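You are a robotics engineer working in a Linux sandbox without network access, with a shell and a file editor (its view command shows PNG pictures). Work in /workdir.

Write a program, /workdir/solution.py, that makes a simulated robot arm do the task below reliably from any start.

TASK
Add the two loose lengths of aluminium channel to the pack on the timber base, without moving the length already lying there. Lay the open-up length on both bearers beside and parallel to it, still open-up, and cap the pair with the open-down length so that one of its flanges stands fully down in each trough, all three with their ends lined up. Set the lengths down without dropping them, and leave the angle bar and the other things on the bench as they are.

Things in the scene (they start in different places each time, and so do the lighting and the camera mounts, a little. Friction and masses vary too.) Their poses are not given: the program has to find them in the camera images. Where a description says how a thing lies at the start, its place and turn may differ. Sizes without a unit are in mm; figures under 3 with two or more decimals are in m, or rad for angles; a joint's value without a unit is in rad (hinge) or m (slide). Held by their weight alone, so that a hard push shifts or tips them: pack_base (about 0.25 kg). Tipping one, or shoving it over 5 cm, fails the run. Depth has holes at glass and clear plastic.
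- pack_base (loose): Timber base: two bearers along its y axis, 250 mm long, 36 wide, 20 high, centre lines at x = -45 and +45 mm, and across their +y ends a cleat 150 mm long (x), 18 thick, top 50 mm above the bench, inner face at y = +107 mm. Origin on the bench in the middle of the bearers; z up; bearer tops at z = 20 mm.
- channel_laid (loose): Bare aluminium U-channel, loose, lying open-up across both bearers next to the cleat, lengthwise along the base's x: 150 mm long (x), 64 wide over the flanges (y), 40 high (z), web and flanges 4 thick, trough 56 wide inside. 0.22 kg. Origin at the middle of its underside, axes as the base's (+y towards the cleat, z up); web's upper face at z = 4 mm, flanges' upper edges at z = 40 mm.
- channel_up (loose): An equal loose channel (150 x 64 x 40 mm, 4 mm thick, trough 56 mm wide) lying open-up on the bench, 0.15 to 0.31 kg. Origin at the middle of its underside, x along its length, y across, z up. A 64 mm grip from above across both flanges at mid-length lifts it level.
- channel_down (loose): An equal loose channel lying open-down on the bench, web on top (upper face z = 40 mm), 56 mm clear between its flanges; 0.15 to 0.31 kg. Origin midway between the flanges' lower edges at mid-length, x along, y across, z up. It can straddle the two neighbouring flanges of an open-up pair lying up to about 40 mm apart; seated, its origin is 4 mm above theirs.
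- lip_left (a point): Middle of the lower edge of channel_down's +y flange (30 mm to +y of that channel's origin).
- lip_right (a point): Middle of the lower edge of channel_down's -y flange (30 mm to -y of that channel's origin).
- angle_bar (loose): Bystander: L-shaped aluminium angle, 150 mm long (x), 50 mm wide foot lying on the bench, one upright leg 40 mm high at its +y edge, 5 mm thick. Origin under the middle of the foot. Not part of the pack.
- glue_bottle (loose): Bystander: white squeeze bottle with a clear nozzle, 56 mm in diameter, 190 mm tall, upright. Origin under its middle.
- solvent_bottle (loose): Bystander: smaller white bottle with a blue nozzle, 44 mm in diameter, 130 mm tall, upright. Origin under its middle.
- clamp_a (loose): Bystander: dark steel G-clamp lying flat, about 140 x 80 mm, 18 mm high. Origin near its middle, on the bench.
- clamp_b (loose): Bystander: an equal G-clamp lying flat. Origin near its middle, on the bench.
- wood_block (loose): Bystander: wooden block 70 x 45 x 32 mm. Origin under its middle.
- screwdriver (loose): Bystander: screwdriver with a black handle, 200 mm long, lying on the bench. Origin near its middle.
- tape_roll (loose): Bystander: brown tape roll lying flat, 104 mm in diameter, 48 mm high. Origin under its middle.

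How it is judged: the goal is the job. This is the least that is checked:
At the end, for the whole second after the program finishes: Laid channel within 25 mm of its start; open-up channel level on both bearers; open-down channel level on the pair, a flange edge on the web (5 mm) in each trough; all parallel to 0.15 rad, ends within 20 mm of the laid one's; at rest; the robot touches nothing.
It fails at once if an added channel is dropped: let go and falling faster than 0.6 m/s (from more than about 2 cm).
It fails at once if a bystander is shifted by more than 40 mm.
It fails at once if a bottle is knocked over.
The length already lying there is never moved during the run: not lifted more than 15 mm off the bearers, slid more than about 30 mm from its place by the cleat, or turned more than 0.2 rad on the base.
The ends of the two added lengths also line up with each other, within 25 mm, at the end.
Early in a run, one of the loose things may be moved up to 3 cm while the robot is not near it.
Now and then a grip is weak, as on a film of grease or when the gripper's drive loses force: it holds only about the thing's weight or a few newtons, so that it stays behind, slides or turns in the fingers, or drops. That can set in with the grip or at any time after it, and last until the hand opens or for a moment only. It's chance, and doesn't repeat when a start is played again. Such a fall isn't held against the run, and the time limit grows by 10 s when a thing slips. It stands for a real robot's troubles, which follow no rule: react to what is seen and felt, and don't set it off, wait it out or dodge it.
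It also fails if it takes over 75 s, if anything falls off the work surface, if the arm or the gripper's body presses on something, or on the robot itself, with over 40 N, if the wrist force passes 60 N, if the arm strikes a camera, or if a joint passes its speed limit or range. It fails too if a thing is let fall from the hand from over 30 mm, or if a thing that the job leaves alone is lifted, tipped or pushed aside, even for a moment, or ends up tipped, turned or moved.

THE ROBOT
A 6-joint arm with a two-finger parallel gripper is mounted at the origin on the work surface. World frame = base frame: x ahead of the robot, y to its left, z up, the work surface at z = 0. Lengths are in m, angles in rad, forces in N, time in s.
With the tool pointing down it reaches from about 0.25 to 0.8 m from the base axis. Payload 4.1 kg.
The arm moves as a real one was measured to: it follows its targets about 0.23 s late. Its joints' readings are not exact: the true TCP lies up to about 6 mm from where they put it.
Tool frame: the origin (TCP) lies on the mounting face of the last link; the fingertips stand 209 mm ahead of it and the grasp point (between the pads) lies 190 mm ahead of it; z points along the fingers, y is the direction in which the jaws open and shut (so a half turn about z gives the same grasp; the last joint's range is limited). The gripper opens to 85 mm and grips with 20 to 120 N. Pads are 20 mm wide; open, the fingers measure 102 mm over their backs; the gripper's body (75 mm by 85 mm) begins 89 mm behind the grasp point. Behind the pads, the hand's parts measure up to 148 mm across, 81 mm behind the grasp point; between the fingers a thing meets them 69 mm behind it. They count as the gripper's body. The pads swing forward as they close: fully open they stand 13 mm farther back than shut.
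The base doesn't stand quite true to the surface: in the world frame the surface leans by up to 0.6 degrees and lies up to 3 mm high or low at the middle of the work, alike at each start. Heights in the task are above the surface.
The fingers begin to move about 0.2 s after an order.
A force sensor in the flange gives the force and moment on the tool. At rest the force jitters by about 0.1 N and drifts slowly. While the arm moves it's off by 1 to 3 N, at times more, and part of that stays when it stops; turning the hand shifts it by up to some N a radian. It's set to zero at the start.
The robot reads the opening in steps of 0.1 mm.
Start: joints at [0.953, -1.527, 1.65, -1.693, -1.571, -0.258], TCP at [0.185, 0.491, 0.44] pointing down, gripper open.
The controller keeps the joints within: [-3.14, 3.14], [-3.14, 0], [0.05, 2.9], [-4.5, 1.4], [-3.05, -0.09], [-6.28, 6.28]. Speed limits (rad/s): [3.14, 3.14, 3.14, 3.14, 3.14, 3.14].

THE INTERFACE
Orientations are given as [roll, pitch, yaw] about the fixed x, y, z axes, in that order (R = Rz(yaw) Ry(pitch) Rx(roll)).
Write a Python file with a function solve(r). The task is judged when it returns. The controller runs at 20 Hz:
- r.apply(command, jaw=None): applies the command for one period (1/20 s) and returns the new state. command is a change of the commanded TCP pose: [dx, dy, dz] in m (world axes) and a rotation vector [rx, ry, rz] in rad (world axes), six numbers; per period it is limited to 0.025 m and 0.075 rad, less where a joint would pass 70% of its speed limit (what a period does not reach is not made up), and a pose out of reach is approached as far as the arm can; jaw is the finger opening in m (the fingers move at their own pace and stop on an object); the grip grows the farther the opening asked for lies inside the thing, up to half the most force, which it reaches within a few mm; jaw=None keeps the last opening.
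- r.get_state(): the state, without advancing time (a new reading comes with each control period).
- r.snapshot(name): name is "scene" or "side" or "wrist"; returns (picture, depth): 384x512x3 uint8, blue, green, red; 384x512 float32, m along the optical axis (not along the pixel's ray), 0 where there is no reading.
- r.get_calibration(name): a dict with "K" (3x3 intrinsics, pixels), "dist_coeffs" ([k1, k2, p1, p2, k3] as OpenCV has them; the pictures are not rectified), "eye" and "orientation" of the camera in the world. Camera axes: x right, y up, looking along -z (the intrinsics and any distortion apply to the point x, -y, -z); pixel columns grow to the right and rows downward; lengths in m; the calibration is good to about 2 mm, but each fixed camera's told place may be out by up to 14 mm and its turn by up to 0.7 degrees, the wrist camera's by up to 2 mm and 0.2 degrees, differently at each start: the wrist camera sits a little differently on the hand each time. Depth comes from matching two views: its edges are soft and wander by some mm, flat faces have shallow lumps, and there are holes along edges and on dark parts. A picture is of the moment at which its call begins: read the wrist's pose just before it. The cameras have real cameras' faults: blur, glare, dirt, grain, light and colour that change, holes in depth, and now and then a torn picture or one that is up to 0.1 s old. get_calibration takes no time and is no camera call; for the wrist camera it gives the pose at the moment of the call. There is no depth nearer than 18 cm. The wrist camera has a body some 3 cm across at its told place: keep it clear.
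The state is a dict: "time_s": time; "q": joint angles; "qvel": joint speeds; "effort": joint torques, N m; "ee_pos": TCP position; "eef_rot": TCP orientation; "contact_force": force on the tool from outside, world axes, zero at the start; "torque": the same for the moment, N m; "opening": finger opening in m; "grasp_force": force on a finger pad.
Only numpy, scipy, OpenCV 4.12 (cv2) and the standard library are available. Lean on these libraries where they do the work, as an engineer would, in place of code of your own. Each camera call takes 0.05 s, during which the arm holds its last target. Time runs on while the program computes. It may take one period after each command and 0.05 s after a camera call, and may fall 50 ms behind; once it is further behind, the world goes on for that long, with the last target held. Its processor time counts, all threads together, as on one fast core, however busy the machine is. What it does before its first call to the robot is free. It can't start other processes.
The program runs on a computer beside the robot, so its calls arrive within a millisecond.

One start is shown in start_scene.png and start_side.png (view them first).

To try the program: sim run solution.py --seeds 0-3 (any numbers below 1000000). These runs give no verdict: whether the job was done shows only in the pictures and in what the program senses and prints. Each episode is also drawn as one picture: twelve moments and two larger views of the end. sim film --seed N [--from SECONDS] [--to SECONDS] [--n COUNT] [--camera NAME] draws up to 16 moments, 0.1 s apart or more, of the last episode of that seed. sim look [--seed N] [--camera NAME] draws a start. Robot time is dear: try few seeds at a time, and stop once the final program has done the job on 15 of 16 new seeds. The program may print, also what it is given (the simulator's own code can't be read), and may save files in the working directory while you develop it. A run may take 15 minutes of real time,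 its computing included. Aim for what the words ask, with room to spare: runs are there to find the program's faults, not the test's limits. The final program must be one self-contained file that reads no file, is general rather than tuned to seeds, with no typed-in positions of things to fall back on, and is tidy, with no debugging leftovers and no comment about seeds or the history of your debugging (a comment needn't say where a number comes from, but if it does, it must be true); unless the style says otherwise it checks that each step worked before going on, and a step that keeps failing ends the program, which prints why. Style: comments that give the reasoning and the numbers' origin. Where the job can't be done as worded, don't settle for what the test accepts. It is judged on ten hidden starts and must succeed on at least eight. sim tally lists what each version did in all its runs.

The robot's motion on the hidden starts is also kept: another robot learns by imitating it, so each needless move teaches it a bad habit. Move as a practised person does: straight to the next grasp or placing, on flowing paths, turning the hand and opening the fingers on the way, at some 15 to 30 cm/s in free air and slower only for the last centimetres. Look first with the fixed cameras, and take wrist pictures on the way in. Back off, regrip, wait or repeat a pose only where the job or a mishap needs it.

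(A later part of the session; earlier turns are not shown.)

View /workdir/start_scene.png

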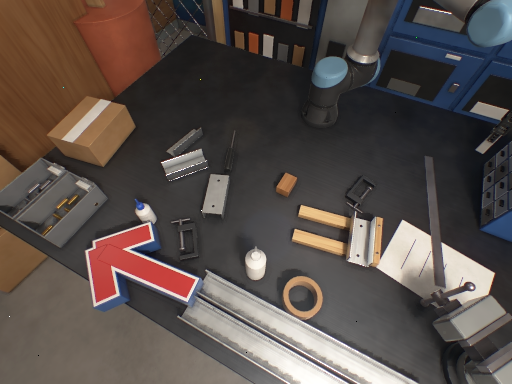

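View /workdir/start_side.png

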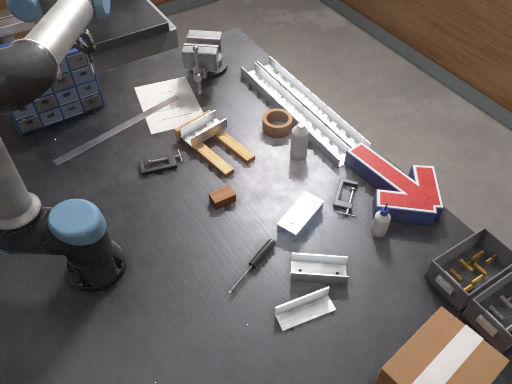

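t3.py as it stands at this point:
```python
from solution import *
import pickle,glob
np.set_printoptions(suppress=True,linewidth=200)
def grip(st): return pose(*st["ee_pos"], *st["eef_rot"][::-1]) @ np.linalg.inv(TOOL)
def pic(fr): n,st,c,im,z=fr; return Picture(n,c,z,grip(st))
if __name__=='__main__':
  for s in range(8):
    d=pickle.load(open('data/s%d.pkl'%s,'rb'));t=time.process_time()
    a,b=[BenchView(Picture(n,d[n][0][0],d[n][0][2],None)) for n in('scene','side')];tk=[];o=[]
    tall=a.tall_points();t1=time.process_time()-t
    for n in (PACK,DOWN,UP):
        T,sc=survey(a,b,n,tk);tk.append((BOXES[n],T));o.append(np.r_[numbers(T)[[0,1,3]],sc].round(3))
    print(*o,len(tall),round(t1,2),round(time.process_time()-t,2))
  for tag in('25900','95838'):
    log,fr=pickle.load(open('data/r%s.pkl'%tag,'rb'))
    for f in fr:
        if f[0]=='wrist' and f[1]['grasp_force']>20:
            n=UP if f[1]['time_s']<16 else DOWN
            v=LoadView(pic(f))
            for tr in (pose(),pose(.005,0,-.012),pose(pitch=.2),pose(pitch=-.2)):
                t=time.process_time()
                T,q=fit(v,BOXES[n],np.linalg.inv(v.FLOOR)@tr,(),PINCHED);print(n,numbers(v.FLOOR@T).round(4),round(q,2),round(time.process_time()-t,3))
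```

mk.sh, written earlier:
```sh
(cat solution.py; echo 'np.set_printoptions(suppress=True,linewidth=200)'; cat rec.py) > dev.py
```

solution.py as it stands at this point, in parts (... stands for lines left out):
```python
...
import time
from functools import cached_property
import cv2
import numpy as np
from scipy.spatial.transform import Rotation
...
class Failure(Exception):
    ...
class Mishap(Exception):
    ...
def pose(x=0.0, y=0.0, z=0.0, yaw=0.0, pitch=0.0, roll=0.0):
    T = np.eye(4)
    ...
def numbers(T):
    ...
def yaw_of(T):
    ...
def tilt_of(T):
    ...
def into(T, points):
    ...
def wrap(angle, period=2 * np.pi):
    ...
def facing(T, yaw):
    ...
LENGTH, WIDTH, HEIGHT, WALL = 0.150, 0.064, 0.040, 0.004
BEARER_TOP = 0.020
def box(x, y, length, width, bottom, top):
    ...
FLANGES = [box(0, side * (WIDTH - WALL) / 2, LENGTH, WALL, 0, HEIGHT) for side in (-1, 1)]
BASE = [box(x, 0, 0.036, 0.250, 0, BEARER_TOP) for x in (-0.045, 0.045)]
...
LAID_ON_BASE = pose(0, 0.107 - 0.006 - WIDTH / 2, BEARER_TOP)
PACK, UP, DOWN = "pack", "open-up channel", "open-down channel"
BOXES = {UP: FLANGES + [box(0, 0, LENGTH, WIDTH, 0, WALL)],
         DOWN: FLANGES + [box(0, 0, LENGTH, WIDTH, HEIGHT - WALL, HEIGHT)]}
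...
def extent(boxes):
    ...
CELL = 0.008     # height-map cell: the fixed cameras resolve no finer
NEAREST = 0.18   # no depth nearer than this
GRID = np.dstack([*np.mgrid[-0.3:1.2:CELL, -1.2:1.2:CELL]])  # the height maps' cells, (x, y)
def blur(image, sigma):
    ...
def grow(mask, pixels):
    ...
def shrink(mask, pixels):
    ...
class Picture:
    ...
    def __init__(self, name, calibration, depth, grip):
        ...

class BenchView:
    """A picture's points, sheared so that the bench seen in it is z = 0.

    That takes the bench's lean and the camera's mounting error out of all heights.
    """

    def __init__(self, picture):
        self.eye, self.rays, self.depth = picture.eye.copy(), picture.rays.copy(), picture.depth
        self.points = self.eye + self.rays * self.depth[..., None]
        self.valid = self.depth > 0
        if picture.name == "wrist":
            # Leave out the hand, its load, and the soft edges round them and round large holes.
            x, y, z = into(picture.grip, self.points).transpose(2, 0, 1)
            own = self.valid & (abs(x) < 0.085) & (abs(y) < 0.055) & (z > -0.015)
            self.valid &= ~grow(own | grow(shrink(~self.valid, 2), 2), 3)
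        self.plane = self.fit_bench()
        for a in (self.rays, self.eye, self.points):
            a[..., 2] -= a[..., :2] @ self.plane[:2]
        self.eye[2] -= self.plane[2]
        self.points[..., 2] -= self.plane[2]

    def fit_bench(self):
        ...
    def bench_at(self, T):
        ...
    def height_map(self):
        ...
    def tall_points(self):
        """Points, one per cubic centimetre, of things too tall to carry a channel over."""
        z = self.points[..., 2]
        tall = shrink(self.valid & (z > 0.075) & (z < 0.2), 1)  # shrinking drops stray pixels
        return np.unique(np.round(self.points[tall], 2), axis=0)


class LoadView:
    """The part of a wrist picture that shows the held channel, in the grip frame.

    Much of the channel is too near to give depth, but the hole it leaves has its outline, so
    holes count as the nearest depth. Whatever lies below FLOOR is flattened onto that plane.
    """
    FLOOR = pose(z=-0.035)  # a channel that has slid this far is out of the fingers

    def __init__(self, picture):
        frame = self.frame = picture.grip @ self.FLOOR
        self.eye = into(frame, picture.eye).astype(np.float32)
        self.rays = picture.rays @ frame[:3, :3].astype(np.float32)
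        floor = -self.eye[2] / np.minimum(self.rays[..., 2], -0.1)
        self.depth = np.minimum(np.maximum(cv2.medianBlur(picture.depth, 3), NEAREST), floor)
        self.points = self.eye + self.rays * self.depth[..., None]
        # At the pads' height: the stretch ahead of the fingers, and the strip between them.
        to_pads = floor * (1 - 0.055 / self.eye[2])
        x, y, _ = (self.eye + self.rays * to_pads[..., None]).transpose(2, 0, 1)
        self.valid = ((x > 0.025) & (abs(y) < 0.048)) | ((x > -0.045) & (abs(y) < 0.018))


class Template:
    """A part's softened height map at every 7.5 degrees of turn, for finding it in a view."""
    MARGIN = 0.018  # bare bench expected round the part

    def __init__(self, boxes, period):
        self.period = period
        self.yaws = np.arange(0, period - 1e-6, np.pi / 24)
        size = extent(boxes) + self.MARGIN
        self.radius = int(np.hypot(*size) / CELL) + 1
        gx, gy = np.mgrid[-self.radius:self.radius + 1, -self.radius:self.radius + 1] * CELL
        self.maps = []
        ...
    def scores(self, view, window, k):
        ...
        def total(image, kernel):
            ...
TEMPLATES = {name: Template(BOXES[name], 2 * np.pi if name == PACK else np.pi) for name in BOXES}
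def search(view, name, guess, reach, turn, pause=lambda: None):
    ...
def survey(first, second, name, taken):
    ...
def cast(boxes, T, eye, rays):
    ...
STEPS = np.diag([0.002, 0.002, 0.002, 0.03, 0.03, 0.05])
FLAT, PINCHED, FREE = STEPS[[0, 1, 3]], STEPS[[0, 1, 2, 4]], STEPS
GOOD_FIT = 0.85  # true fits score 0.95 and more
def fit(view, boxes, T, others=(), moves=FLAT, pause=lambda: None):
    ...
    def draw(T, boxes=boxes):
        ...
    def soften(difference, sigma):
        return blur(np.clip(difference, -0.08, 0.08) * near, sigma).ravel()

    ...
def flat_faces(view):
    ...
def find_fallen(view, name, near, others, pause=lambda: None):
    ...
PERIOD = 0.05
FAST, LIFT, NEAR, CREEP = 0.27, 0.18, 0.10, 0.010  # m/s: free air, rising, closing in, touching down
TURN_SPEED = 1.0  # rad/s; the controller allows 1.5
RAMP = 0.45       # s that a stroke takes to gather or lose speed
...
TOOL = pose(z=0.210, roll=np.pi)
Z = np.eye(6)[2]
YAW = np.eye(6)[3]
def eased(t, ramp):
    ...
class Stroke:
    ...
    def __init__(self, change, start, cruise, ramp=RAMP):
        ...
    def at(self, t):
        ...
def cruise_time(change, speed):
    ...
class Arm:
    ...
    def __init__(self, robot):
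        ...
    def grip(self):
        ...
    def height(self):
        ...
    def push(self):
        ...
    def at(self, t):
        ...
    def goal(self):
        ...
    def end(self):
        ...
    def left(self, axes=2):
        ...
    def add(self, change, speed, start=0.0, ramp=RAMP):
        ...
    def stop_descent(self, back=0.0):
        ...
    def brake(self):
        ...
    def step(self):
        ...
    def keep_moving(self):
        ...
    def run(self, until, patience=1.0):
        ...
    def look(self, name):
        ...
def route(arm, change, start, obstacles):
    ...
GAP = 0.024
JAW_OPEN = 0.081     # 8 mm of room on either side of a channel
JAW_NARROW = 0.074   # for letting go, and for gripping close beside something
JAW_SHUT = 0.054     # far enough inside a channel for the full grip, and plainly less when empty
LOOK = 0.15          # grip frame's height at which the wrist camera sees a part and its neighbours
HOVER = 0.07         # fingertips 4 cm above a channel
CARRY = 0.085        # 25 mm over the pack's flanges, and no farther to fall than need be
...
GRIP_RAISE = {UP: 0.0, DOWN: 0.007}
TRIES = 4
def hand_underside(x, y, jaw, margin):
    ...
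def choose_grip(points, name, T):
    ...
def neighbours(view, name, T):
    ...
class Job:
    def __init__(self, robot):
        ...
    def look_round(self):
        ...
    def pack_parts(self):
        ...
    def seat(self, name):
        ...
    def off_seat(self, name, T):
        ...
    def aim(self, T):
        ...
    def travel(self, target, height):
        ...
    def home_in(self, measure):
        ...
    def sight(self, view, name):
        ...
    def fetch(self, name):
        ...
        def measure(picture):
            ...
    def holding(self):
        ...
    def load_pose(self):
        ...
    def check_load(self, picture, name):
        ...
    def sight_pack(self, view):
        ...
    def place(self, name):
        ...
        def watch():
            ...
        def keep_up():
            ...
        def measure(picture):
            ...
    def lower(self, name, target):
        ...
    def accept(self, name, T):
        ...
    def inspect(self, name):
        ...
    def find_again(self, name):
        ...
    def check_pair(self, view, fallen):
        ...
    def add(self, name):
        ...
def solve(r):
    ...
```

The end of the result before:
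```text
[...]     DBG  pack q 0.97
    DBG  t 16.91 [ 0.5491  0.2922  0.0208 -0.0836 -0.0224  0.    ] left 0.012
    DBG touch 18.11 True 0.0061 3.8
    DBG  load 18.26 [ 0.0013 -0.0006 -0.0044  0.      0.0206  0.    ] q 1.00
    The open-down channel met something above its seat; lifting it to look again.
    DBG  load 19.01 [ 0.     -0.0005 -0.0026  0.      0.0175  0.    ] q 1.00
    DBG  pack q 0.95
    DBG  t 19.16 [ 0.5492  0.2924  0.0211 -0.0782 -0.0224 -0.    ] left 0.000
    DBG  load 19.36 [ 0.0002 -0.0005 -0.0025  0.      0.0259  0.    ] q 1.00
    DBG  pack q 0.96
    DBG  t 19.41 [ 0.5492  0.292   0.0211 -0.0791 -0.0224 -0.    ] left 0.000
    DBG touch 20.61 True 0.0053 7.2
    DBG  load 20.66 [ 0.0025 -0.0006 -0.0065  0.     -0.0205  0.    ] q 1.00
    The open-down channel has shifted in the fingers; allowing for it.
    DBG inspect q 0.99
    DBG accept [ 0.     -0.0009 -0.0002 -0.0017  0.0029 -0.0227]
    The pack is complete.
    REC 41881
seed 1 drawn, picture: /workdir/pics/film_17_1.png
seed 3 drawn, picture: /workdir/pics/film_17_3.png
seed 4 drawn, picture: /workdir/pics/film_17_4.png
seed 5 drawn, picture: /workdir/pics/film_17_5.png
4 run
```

```bash
cd /workdir; cat > v5.py <<'E'
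from t3 import *
rows=[]
for tag,t in(('13501',16.2),('13501',17.9),('41881',14.6),('41881',16.4),('15450',15.5),('38097',16.7)):
    log,fr=pickle.load(open('data/r%s.pkl'%tag,'rb'))
    f=min([x for x in fr if x[0]=='wrist'],key=lambda x:abs(x[1]['time_s']-t))
    p=pic(f);v=LoadView(p)
    dr=np.maximum(np.minimum(cast(BOXES[DOWN],np.linalg.inv(v.FLOOR)@pose(z=-.007),v.eye,v.rays.transpose(2,0,1)),-v.eye[2]/v.rays[...,2]),.18)
    c=lambda z,lo,hi:cv2.applyColorMap(np.uint8(np.clip((z-lo)/(hi-lo),0,1)*255),cv2.COLORMAP_TURBO)
    a=c(p.depth,.175,.2);a[p.depth==0]=0;e=c(v.depth-dr,-.01,.01);e[~v.valid]//=3
    rows.append(np.vstack([cv2.resize(x[40:180,85:185],None,fx=2.5,fy=2.5,interpolation=0) for x in(f[3][::2,::2],a,c(dr,.175,.2),e)]))
cv2.imwrite('pics/v.png',np.hstack(rows))
E
python3 v5.py
```

View /workdir/pics/v.png

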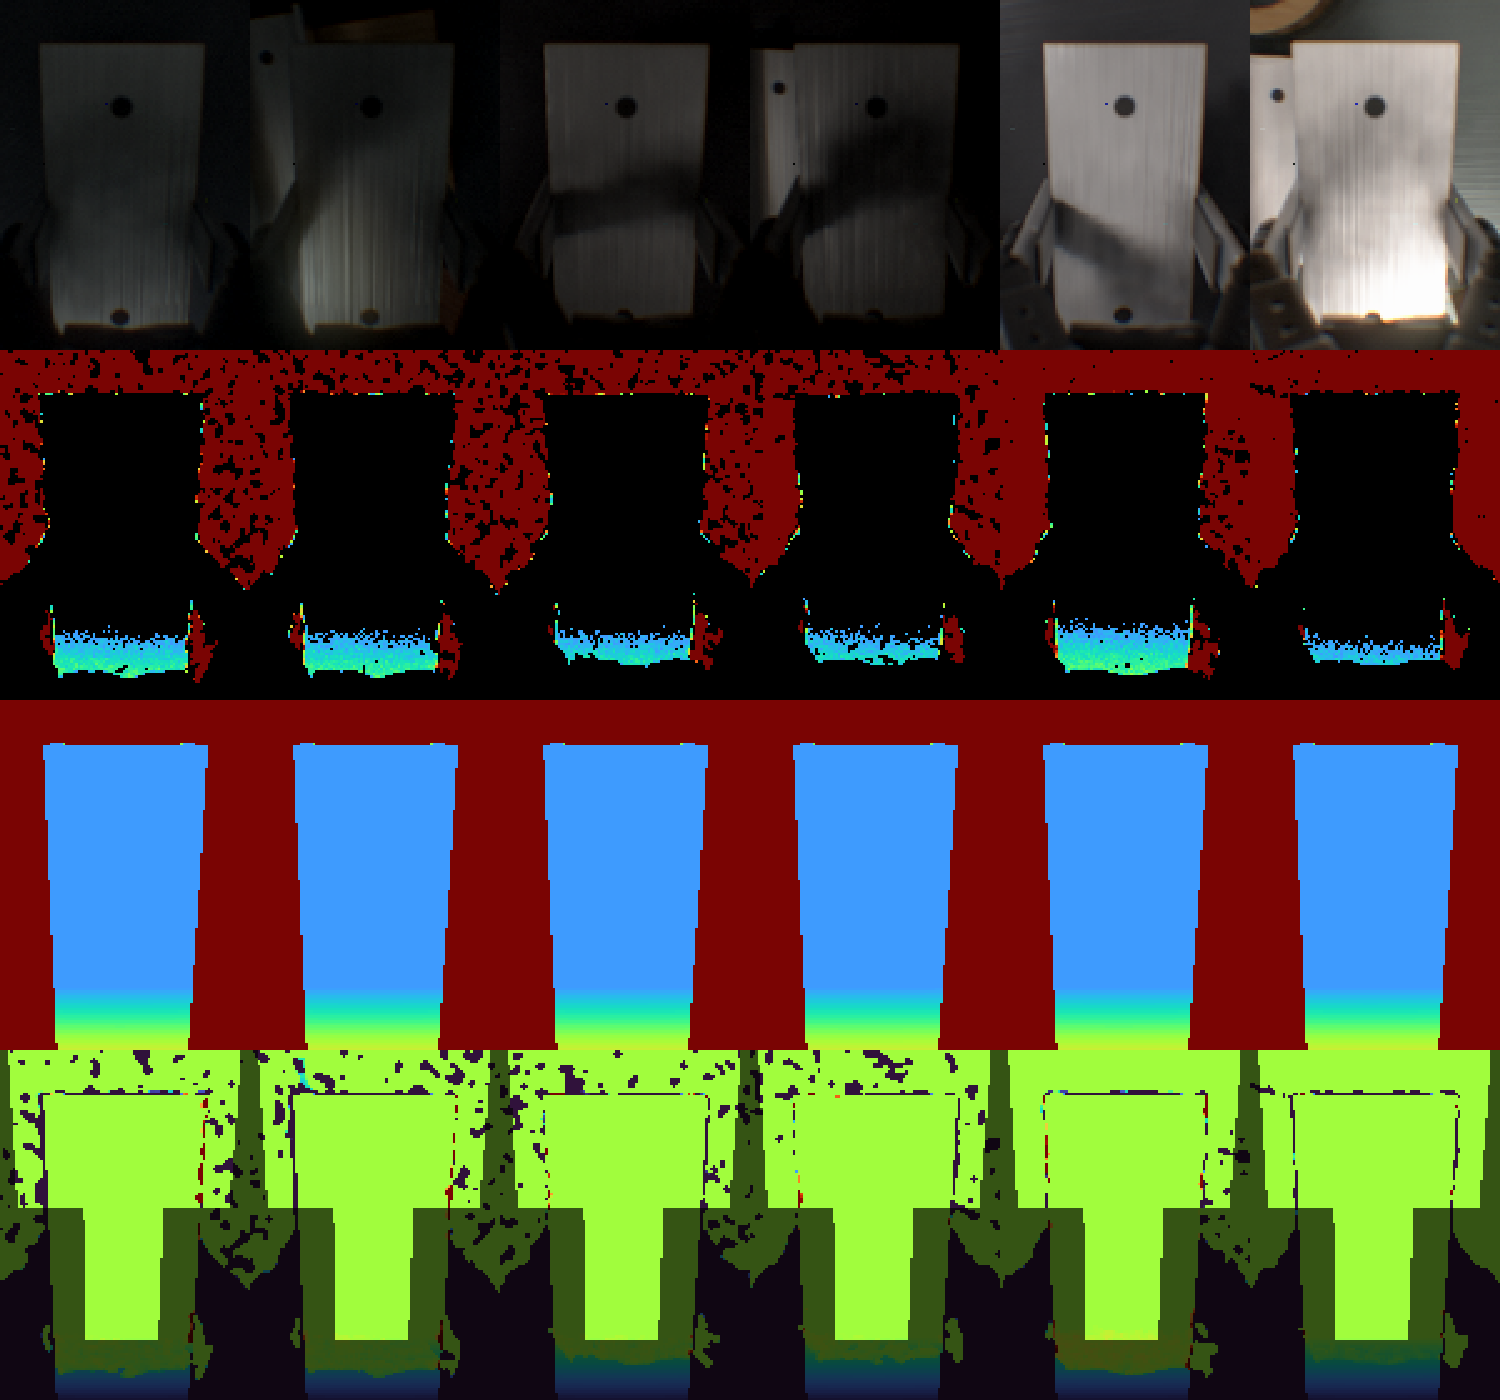

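```bash
cd /workdir; cat > e2.py <<'E'
exec(open('ed.py').read())
between("class LoadView","class Template",'''class LoadView:
    """The part of a wrist picture that shows the held channel, in the grip frame.

    Much of the channel is too near to give depth, but the hole it leaves has its outline, so
    large holes count as the nearest depth. Whatever lies below FLOOR is flattened onto that plane.
    """
    FLOOR = pose(z=-0.035)  # a channel that has slid this far is out of the fingers
    contrast = 0.010        # keeps the ragged outline from outweighing the true depth readings

    def __init__(self, picture):
        self.frame = picture.grip @ self.FLOOR
        self.eye = into(self.frame, picture.eye).astype(np.float32)
        self.rays = picture.rays @ self.frame[:3, :3].astype(np.float32)
        floor = -self.eye[2] / np.minimum(self.rays[..., 2], -0.1)
        self.depth = np.minimum(np.maximum(picture.depth, NEAREST), floor)
        self.points = self.eye + self.rays * self.depth[..., None]
        # At the pads' height: the stretch ahead of the fingers, and the strip between them,
        # whose far end the palm may hide.
        to_pads = floor * (1 - 0.055 / self.eye[2])
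        x, y, _ = (self.eye + self.rays * to_pads[..., None]).transpose(2, 0, 1)
        shown = ((x > 0.025) & (abs(y) < 0.048)) | ((x > -0.062) & (abs(y) < 0.022))
        hole = picture.depth == 0
        self.valid = shown & (~hole | (grow(shrink(hole, 2), 2) & (x > -0.04)))


''')
rep('''    """

    def __init__(self, picture):
        self.eye, self.rays, self.depth =''','''    """
    contrast = 0.08  # the most that one pixel's depth error counts for in a fit

    def __init__(self, picture):
        self.eye, self.rays, self.depth =''')
rep("np.clip(difference, -0.08, 0.08)","np.clip(difference, -view.contrast, view.contrast)")
open('solution.py','w').write(s)
E
python3 e2.py; cat > t4.py <<'E'
from t3 import *
import solution as S
class A: state={'time_s':0};keep_moving=staticmethod(lambda:None)
def job():
    j=Job.__new__(Job);j.arm=A;j.base=pose(5,5);j.on_base=[];j.bench=0;return j
def est(p,n,h):
    v=LoadView(p)
    for trial in (pose(), pose(z=-0.015), pose(pitch=0.3), pose(pitch=-0.3)):
        T,q=fit(v,BOXES[n],np.linalg.inv(v.FLOOR)@h@trial,(),PINCHED)
        if q>GOOD_FIT:break
    return numbers(v.FLOOR@T)[[0,2,4]].round(4),round(q,2)
rng=np.random.default_rng(0)
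for tag in('13501','41881','15450','38097'):
    log,fr=pickle.load(open('data/r%s.pkl'%tag,'rb'));k=0
    for f in fr:
        if f[0]=='wrist' and f[1]['grasp_force']>20:
            n=UP if k<3 else DOWN;k+=1
            print(tag,n,*est(pic(f),n,pose(z=-GRIP_RAISE[n])))
for n in(UP,DOWN):
  for dx,dz,th in((0,-.005,0),(0,-.012,0),(0,-.022,0),(0,0,.1),(0,0,-.1),(0,-.01,.2),(.01,-.01,-.25),(-.01,-.008,.5),(0,-.008,-.5),(0,0,.3)):
    p=pic(fr[5]);h=pose(z=-GRIP_RAISE[n]);H=pose(dx,0,.025)@pose(pitch=th)@pose(z=-.025+dz)@h
    d=np.minimum(cast(BOXES[n],p.grip@H,p.eye,p.rays.transpose(2,0,1)),-p.eye[2]/p.rays[...,2])+rng.normal(0,.0005,p.depth.shape)
    d[(d<.18)|(rng.random(d.shape)<.03)]=0;d[167:]=0;p.depth=d.astype(np.float32)
    print(n,numbers(H)[[0,2,4]].round(4),*est(p,n,h))
E
python3 t4.py
```

```text
13501 open-up channel [-0.0009 -0.0011  0.0066] 0.99
13501 open-up channel [-0.0011 -0.0012  0.008 ] 0.99
13501 open-up channel [-0.     -0.0011  0.0053] 0.99
13501 open-down channel [ 0.001  -0.0066 -0.0047] 1.0
13501 open-down channel [ 0.0015 -0.0062 -0.0141] 1.0
13501 open-down channel [ 0.0013 -0.0063 -0.0117] 1.0
13501 open-down channel [ 0.0128  0.004  -0.2107] 0.92
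41881 open-up channel [-0.0003  0.0005  0.011 ] 1.0
41881 open-up channel [-0.0002  0.0005  0.0117] 0.99
41881 open-up channel [0.0001 0.0004 0.0123] 0.99
41881 open-down channel [ 0.0002 -0.0067 -0.0067] 1.0
41881 open-down channel [ 0.0008 -0.0063 -0.0057] 1.0
41881 open-down channel [ 0.0008 -0.0066 -0.0066] 1.0
41881 open-down channel [ 0.0078  0.0027 -0.166 ] 0.94
41881 open-down channel [ 0.0004 -0.0064 -0.0133] 1.0
41881 open-down channel [ 0.0006 -0.0065 -0.0056] 1.0
41881 open-down channel [ 0.0024  0.0105 -0.024 ] 0.94
15450 open-up channel [ 0.     -0.001   0.0088] 1.0
15450 open-up channel [-0.0004 -0.0009  0.0087] 1.0
15450 open-up channel [ 0.0002 -0.0009  0.008 ] 0.99
15450 open-down channel [ 0.0008 -0.0077  0.001 ] 1.0
15450 open-down channel [ 0.0005 -0.0083  0.0142] 1.0
15450 open-down channel [ 0.     -0.0082  0.0126] 1.0
38097 open-up channel [-0.0001  0.0008  0.0118] 0.99
38097 open-up channel [0.0002 0.0008 0.0124] 0.99
38097 open-up channel [-0.      0.0007  0.0124] 0.99
38097 open-down channel [ 0.001  -0.005  -0.0139] 1.0
38097 open-down channel [ 0.0009 -0.0049 -0.0169] 1.0
38097 open-down channel [ 0.0009 -0.0052 -0.012 ] 1.0
open-up channel [ 0.    -0.005  0.   ] [ 0.     -0.005   0.0001] 1.0
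open-up channel [ 0.    -0.012  0.   ] [ 0.0001 -0.012  -0.    ] 1.0
open-up channel [ 0.    -0.022  0.   ] [-0.0001 -0.022   0.0002] 1.0
open-up channel [-0.0025  0.0001  0.1   ] [-0.0025  0.0001  0.1   ] 1.0
open-up channel [ 0.0025  0.0001 -0.1   ] [ 0.0025  0.0002 -0.0974] 1.0
open-up channel [-0.007  -0.0093  0.2   ] [-0.0068 -0.0093  0.1995] 1.0
open-up channel [ 0.0187 -0.0089 -0.25  ] [ 0.0186 -0.0089 -0.2499] 1.0
open-up channel [-0.0258 -0.004   0.5   ] [-0.0102 -0.0127  0.5092] 0.98
open-up channel [ 0.0158 -0.004  -0.5   ] [ 0.0158 -0.0039 -0.4998] 1.0
open-up channel [-0.0074  0.0011  0.3   ] [-0.0074  0.0011  0.3001] 1.0
open-down channel [ 0.    -0.012  0.   ] [ 0.     -0.012   0.0004] 1.0
open-down channel [ 0.    -0.019  0.   ] [-0.0001 -0.019  -0.0005] 1.0
open-down channel [ 0.    -0.029  0.   ] [ 0.0001 -0.029   0.0003] 1.0
open-down channel [-0.0032 -0.0068  0.1   ] [-0.0018 -0.0087  0.0671] 1.0
open-down channel [ 0.0032 -0.0068 -0.1   ] [ 0.003  -0.0068 -0.1009] 1.0
open-down channel [-0.0083 -0.0162  0.2   ] [-0.0087 -0.0162  0.2026] 1.0
open-down channel [ 0.0204 -0.0157 -0.25  ] [ 0.0204 -0.0157 -0.2497] 1.0
open-down channel [-0.0292 -0.0101  0.5   ] [-0.0301 -0.0096  0.499 ] 1.0
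open-down channel [ 0.0192 -0.0101 -0.5   ] [ 0.0187 -0.0104 -0.4969] 1.0
open-down channel [-0.0095 -0.0056  0.3   ] [-0.0076 -0.0112  0.2082] 1.0
```

```bash
cd /workdir; cat > t5.py <<'E'
from t3 import *
rng=np.random.default_rng(1)
G,log,fr=pickle.load(open('data/h0.pkl','rb'))
f=[x for x in fr if x[0]=='pk'][1][1:]
base=pose(.552,.1977,0,-.162);parts=[(BASE,base),(BOXES[UP],base@LAID_ON_BASE)]
for n in(UP,DOWN):
  for rel in [(0,-.02,.02,0,0,0),(.02,-.06,.02,.5,0,0),(0,-.13,.008,0,0,.45),(.03,-.15,.011,1.4,-.15,0),(.06,-.2,0,.8,0,0),(0,.02,.04,.1,0,.5),(.01,.04,.06,.9,0,0),(0,0,.04,1.57,-.27,0),(.11,-.05,.02,.1,.3,0)]:
    p=pic(f);H=base@pose(*rel);W=pose(z=-.0045)@H
    d=cast(BOXES[n],W,p.eye,p.rays.transpose(2,0,1));m=(d<p.depth)
    hole=p.depth==0;D=np.where(m,d+rng.normal(0,.0005,d.shape),p.depth).astype(np.float32)
    Db=blur(D*~hole,.6)/np.maximum(blur((~hole).astype(np.float32),.6),1e-3);edge=abs(Db-D)>.002
    p.depth=np.where(hole|(edge&(rng.random(d.shape)<.3)),0,np.where(edge,Db,D)).astype(np.float32)
    t=time.process_time();v=BenchView(p);T=find_fallen(v,n,base@pose(0,-.05),parts)
    print(n,rel,None if T is None else numbers(np.linalg.inv(H)@facing(T,yaw_of(H))).round(3),round(time.process_time()-t,2),len(list(flat_faces(v))))
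# real pictures: the right model must be found, the wrong one not
for x in fr:
    if x[0] in('up','dn','pk'):
        v=BenchView(pic(x[1:]));g=pose(*x[2]['ee_pos'][:2])
        print(x[0],[None if (T:=find_fallen(v,n,g,parts)) is None else numbers(T).round(3) for n in(UP,DOWN)],len(list(flat_faces(v))))
E
python3 t5.py; sh mk.sh; sim run dev.py --seeds 6-11 > o.txt; grep -vE "DBG  (t |sight|pack|last)|DBG (pack|open|inspect)|drawn" o.txt
```

```text
open-up channel (0, -0.02, 0.02, 0, 0, 0) [ 0.    -0.    -0.001  0.    -0.011  0.002] 0.36 2
open-up channel (0.02, -0.06, 0.02, 0.5, 0, 0) [ 0.     0.    -0.001  0.001 -0.013  0.002] 0.5 3
open-up channel (0, -0.13, 0.008, 0, 0, 0.45) None 0.8 5
open-up channel (0.03, -0.15, 0.011, 1.4, -0.15, 0) [-0.    -0.    -0.001 -0.005 -0.005 -0.009] 0.63 4
open-up channel (0.06, -0.2, 0, 0.8, 0, 0) [ 0.001  0.    -0.002 -0.001 -0.014  0.002] 0.73 5
open-up channel (0, 0.02, 0.04, 0.1, 0, 0.5) [-0.     0.    -0.     0.002 -0.01   0.006] 0.53 4
open-up channel (0.01, 0.04, 0.06, 0.9, 0, 0) [ 0.    -0.    -0.    -0.    -0.014 -0.003] 0.26 2
open-up channel (0, 0, 0.04, 1.57, -0.27, 0) [ 0.    -0.    -0.001 -0.001 -0.007 -0.005] 0.3 2
open-up channel (0.11, -0.05, 0.02, 0.1, 0.3, 0) [ 0.     0.     0.    -0.001 -0.011  0.007] 0.3 3
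open-down channel (0, -0.02, 0.02, 0, 0, 0) [ 0.001  0.    -0.001  0.    -0.014  0.003] 0.28 2
open-down channel (0.02, -0.06, 0.02, 0.5, 0, 0) [ 0.     0.    -0.001  0.001 -0.014  0.007] 0.39 3
open-down channel (0, -0.13, 0.008, 0, 0, 0.45) [ 0.    -0.    -0.002  0.    -0.008  0.011] 0.59 5
open-down channel (0.03, -0.15, 0.011, 1.4, -0.15, 0) [-0.     0.    -0.001 -0.009 -0.003  0.005] 0.39 4
open-down channel (0.06, -0.2, 0, 0.8, 0, 0) [-0.     0.    -0.001 -0.007 -0.003  0.004] 0.34 4
open-down channel (0, 0.02, 0.04, 0.1, 0, 0.5) [ 0.     0.    -0.     0.001 -0.013  0.006] 0.37 3
open-down channel (0.01, 0.04, 0.06, 0.9, 0, 0) [ 0.001 -0.    -0.    -0.001 -0.018 -0.005] 0.24 2
open-down channel (0, 0, 0.04, 1.57, -0.27, 0) [ 0.    -0.    -0.    -0.002 -0.006 -0.002] 0.21 2
open-down channel (0.11, -0.05, 0.02, 0.1, 0.3, 0) [ 0.     0.     0.    -0.001 -0.01  -0.001] 0.31 3
pk [None, array([ 0.461, -0.064,  0.   , -1.695, -0.015,  0.011])] 4
pk [None, array([ 0.559,  0.266, -0.021,  3.072, -0.047,  0.261])] 3
pk [array([ 0.573,  0.327, -0.014,  3.007, -0.063,  0.694]), array([ 0.587,  0.144, -0.04 , -1.687, -0.007, -0.009])] 4
up [array([ 0.606, -0.29 ,  0.   , -0.893,  0.001, -0.019]), None] 2
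up [array([ 0.606, -0.29 , -0.   ,  2.25 ,  0.001,  0.021]), None] 2
up [array([ 0.607, -0.29 , -0.   , -0.889, -0.008,  0.003]), None] 2
dn [array([ 0.608, -0.289,  0.   ,  2.257,  0.003, -0.007]), array([ 0.46 , -0.059,  0.   , -1.699,  0.008,  0.009])] 2
dn [None, array([ 0.459, -0.059,  0.   , -1.685, -0.001, -0.021])] 2
dn [None, array([ 0.46 , -0.059,  0.   , -1.685,  0.002,  0.011])] 1
seed 6: ran (25.58 s, 0.83 s of it while the program computed)
  peaks (forces smoothed over 0.04 s; joint_speed as a share of its limit): {'wrist_N': 18.34, 'joint_speed': 0.36}
  printed:
    DBG grip 6.58 0.061268 65.66856413846835 [ 0.  0. -0.  0.  0.  0.]
    DBG  load 7.28 [ 0.0003 -0.0003 -0.0012  0.     -0.0032  0.    ] q 0.99
    DBG  load 9.63 [ 0.0009 -0.0003 -0.0012  0.     -0.0019  0.    ] q 1.00
    DBG  load 9.93 [ 0.0006 -0.0004 -0.0012  0.     -0.0025  0.    ] q 1.00
    DBG touch 11.78 True 0.0011 11.5
    DBG accept [-0.0008 -0.0002 -0.0007  0.0032  0.0071 -0.029 ]
    DBG grip 17.48 0.061162 59.88583356142044 [ 0.     0.    -0.007  0.     0.     0.   ]
    DBG  load 18.18 [ 0.0008 -0.0005 -0.0074  0.     -0.0197  0.    ] q 1.00
    DBG  load 20.63 [ 0.0014 -0.0004 -0.0074  0.     -0.0215  0.    ] q 1.00
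    DBG  load 20.93 [ 0.0005 -0.0004 -0.0081  0.     -0.0055  0.    ] q 1.00
    DBG touch 22.68 True 0.0006 5.6
    DBG accept [-0.0004  0.0004 -0.0012  0.0049  0.0017 -0.0025]
    The pack is complete.
    REC 29844
seed 7: ran (22.86 s, 0.41 s of it while the program computed)
  peaks (forces smoothed over 0.04 s; joint_speed as a share of its limit): {'wrist_N': 12.09, 'joint_speed': 0.23}
  printed:
    DBG grip 5.66 0.061586 65.3239690666669 [ 0.  0. -0.  0.  0.  0.]
    DBG  load 6.36 [0.0012 0.0004 0.0004 0.     0.0088 0.    ] q 1.00
    DBG  load 7.81 [0.0005 0.0003 0.0004 0.     0.0089 0.    ] q 0.99
    DBG  load 8.06 [0.0009 0.0005 0.0004 0.     0.0091 0.    ] q 1.00
    DBG touch 9.86 True 0.0004 7.9
    DBG accept [ 0.0009 -0.0001 -0.     -0.0018 -0.0016 -0.0217]
    DBG grip 15.16 0.061162 64.49904406851601 [ 0.     0.    -0.007  0.     0.     0.   ]
    DBG  load 15.96 [ 0.0013  0.0003 -0.0056  0.     -0.0097  0.    ] q 1.00
    DBG  load 17.86 [ 0.0015  0.0002 -0.006   0.     -0.001   0.    ] q 1.00
    DBG  load 18.26 [ 0.0017  0.0005 -0.0057  0.     -0.0106  0.    ] q 1.00
    DBG touch 19.96 True 0.0001 7.7
    DBG accept [ 0.0006  0.0002 -0.0001 -0.0045 -0.0006 -0.0142]
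    The pack is complete.
    REC 98877
seed 8: ran (22.23 s, 0.43 s of it while the program computed)
  peaks (forces smoothed over 0.04 s; joint_speed as a share of its limit): {'wrist_N': 15.56, 'joint_speed': 0.25}
  printed:
    DBG grip 6.13 0.061586 65.58722376823425 [ 0.  0. -0.  0.  0.  0.]
    DBG  load 6.93 [ 0.0001  0.0005 -0.      0.      0.0076  0.    ] q 0.99
    DBG  load 8.83 [-0.001   0.0005 -0.      0.      0.0081  0.    ] q 1.00
    DBG  load 9.28 [ 0.0001  0.0005 -0.      0.      0.0082  0.    ] q 0.99
    DBG touch 11.08 True 0.0006 7.9
    DBG accept [-0.0006  0.0001 -0.0002 -0.0004  0.0056 -0.0114]
    DBG grip 15.48 0.061268 61.995353400707245 [ 0.     0.    -0.007  0.     0.     0.   ]
    DBG  load 16.18 [ 0.0014  0.0006 -0.0061  0.     -0.0093  0.    ] q 1.00
    DBG  load 17.23 [ 0.0013  0.0005 -0.0063  0.     -0.004   0.    ] q 1.00
    DBG  load 17.63 [ 0.0019  0.0006 -0.006   0.     -0.0085  0.    ] q 1.00
    DBG touch 19.33 True 0.0006 8.7
    DBG accept [ 0.0014  0.0005 -0.     -0.0022 -0.0046 -0.0036]
    The pack is complete.
    REC 29886
seed 9: ran (9.99 s, 0.44 s of it while the program computed)
  peaks (forces smoothed over 0.04 s; joint_speed as a share of its limit): {'wrist_N': 12.93, 'joint_speed': 0.34}
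  printed:
    DBG grip 6.04 0.061586 65.63752707384992 [ 0.  0. -0.  0.  0.  0.]
    Mishap: the open-up channel slipped from the fingers.
    DBG at 6.6917
    DBG found [ 0.606 -0.276  0.008 -1.169 -0.002 -1.571]
    Stopped: the open-up channel has fallen too far over to be gripped.
    REC 92218
seed 10: ran (20.97 s, 0.42 s of it while the program computed)
  peaks (forces smoothed over 0.04 s; joint_speed as a share of its limit): {'wrist_N': 16.03, 'joint_speed': 0.43}
  printed:
    DBG grip 5.12 0.061692000000000004 62.45226860046387 [ 0.  0. -0.  0.  0.  0.]
    DBG  load 5.83 [ 0.0006  0.001  -0.0003  0.      0.0106  0.    ] q 0.99
    DBG  load 7.03 [-0.0002  0.0012 -0.0003  0.      0.0103  0.    ] q 1.00
    DBG  load 7.38 [ 0.0011  0.0012 -0.0003  0.      0.0094  0.    ] q 0.99
    DBG touch 9.18 True 0.0005 8.3
    DBG accept [ 0.0009  0.0013 -0.0003 -0.0016 -0.0066 -0.0093]
    DBG grip 13.88 0.061056 64.3016508245637 [ 0.     0.    -0.007  0.     0.     0.   ]
    DBG  load 14.68 [ 0.0005  0.0012 -0.0076  0.     -0.0001  0.    ] q 1.00
    DBG  load 16.18 [ 0.0009  0.0013 -0.007   0.     -0.0124  0.    ] q 1.00
    DBG  load 16.38 [ 0.0002  0.0013 -0.0076  0.      0.0003  0.    ] q 1.00
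    DBG touch 18.07 True 0.0011 6.5
    DBG accept [ 0.0002  0.0005 -0.0006  0.0058 -0.005  -0.0098]
    The pack is complete.
    REC 36543
seed 11: ran (23.12 s, 0.42 s of it while the program computed)
  peaks (forces smoothed over 0.04 s; joint_speed as a share of its limit): {'wrist_N': 16.19, 'joint_speed': 0.28}
  printed:
    DBG grip 5.67 0.061586 63.287386894226074 [ 0.  0. -0.  0.  0.  0.]
    DBG  load 6.37 [ 0.0004 -0.0007 -0.0006  0.      0.0079  0.    ] q 1.00
    DBG  load 7.77 [ 0.0004 -0.0009 -0.0007  0.      0.0098  0.    ] q 0.99
    DBG  load 8.02 [ 0.0002 -0.0008 -0.0006  0.      0.0087  0.    ] q 0.99
    DBG touch 9.82 True 0.0013 12.3
    DBG accept [ 0.0007 -0.0011 -0.0006 -0.002  -0.0034 -0.0164]
    DBG grip 15.27 0.061056 63.53263646364212 [ 0.     0.    -0.007  0.     0.     0.   ]
    DBG  load 15.97 [-0.0005 -0.0005 -0.0078  0.      0.0039  0.    ] q 1.00
    DBG  load 18.27 [ 0.0004 -0.0006 -0.0078  0.      0.0064  0.    ] q 1.00
    DBG  load 18.47 [ 0.     -0.0007 -0.0071  0.     -0.0096  0.    ] q 1.00
    DBG touch 20.22 True 0.0011 11.5
    DBG accept [-0.0004 -0.0007 -0.0006 -0.0005 -0.0054  0.0035]
    The pack is complete.
    REC 06335
6 run
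```

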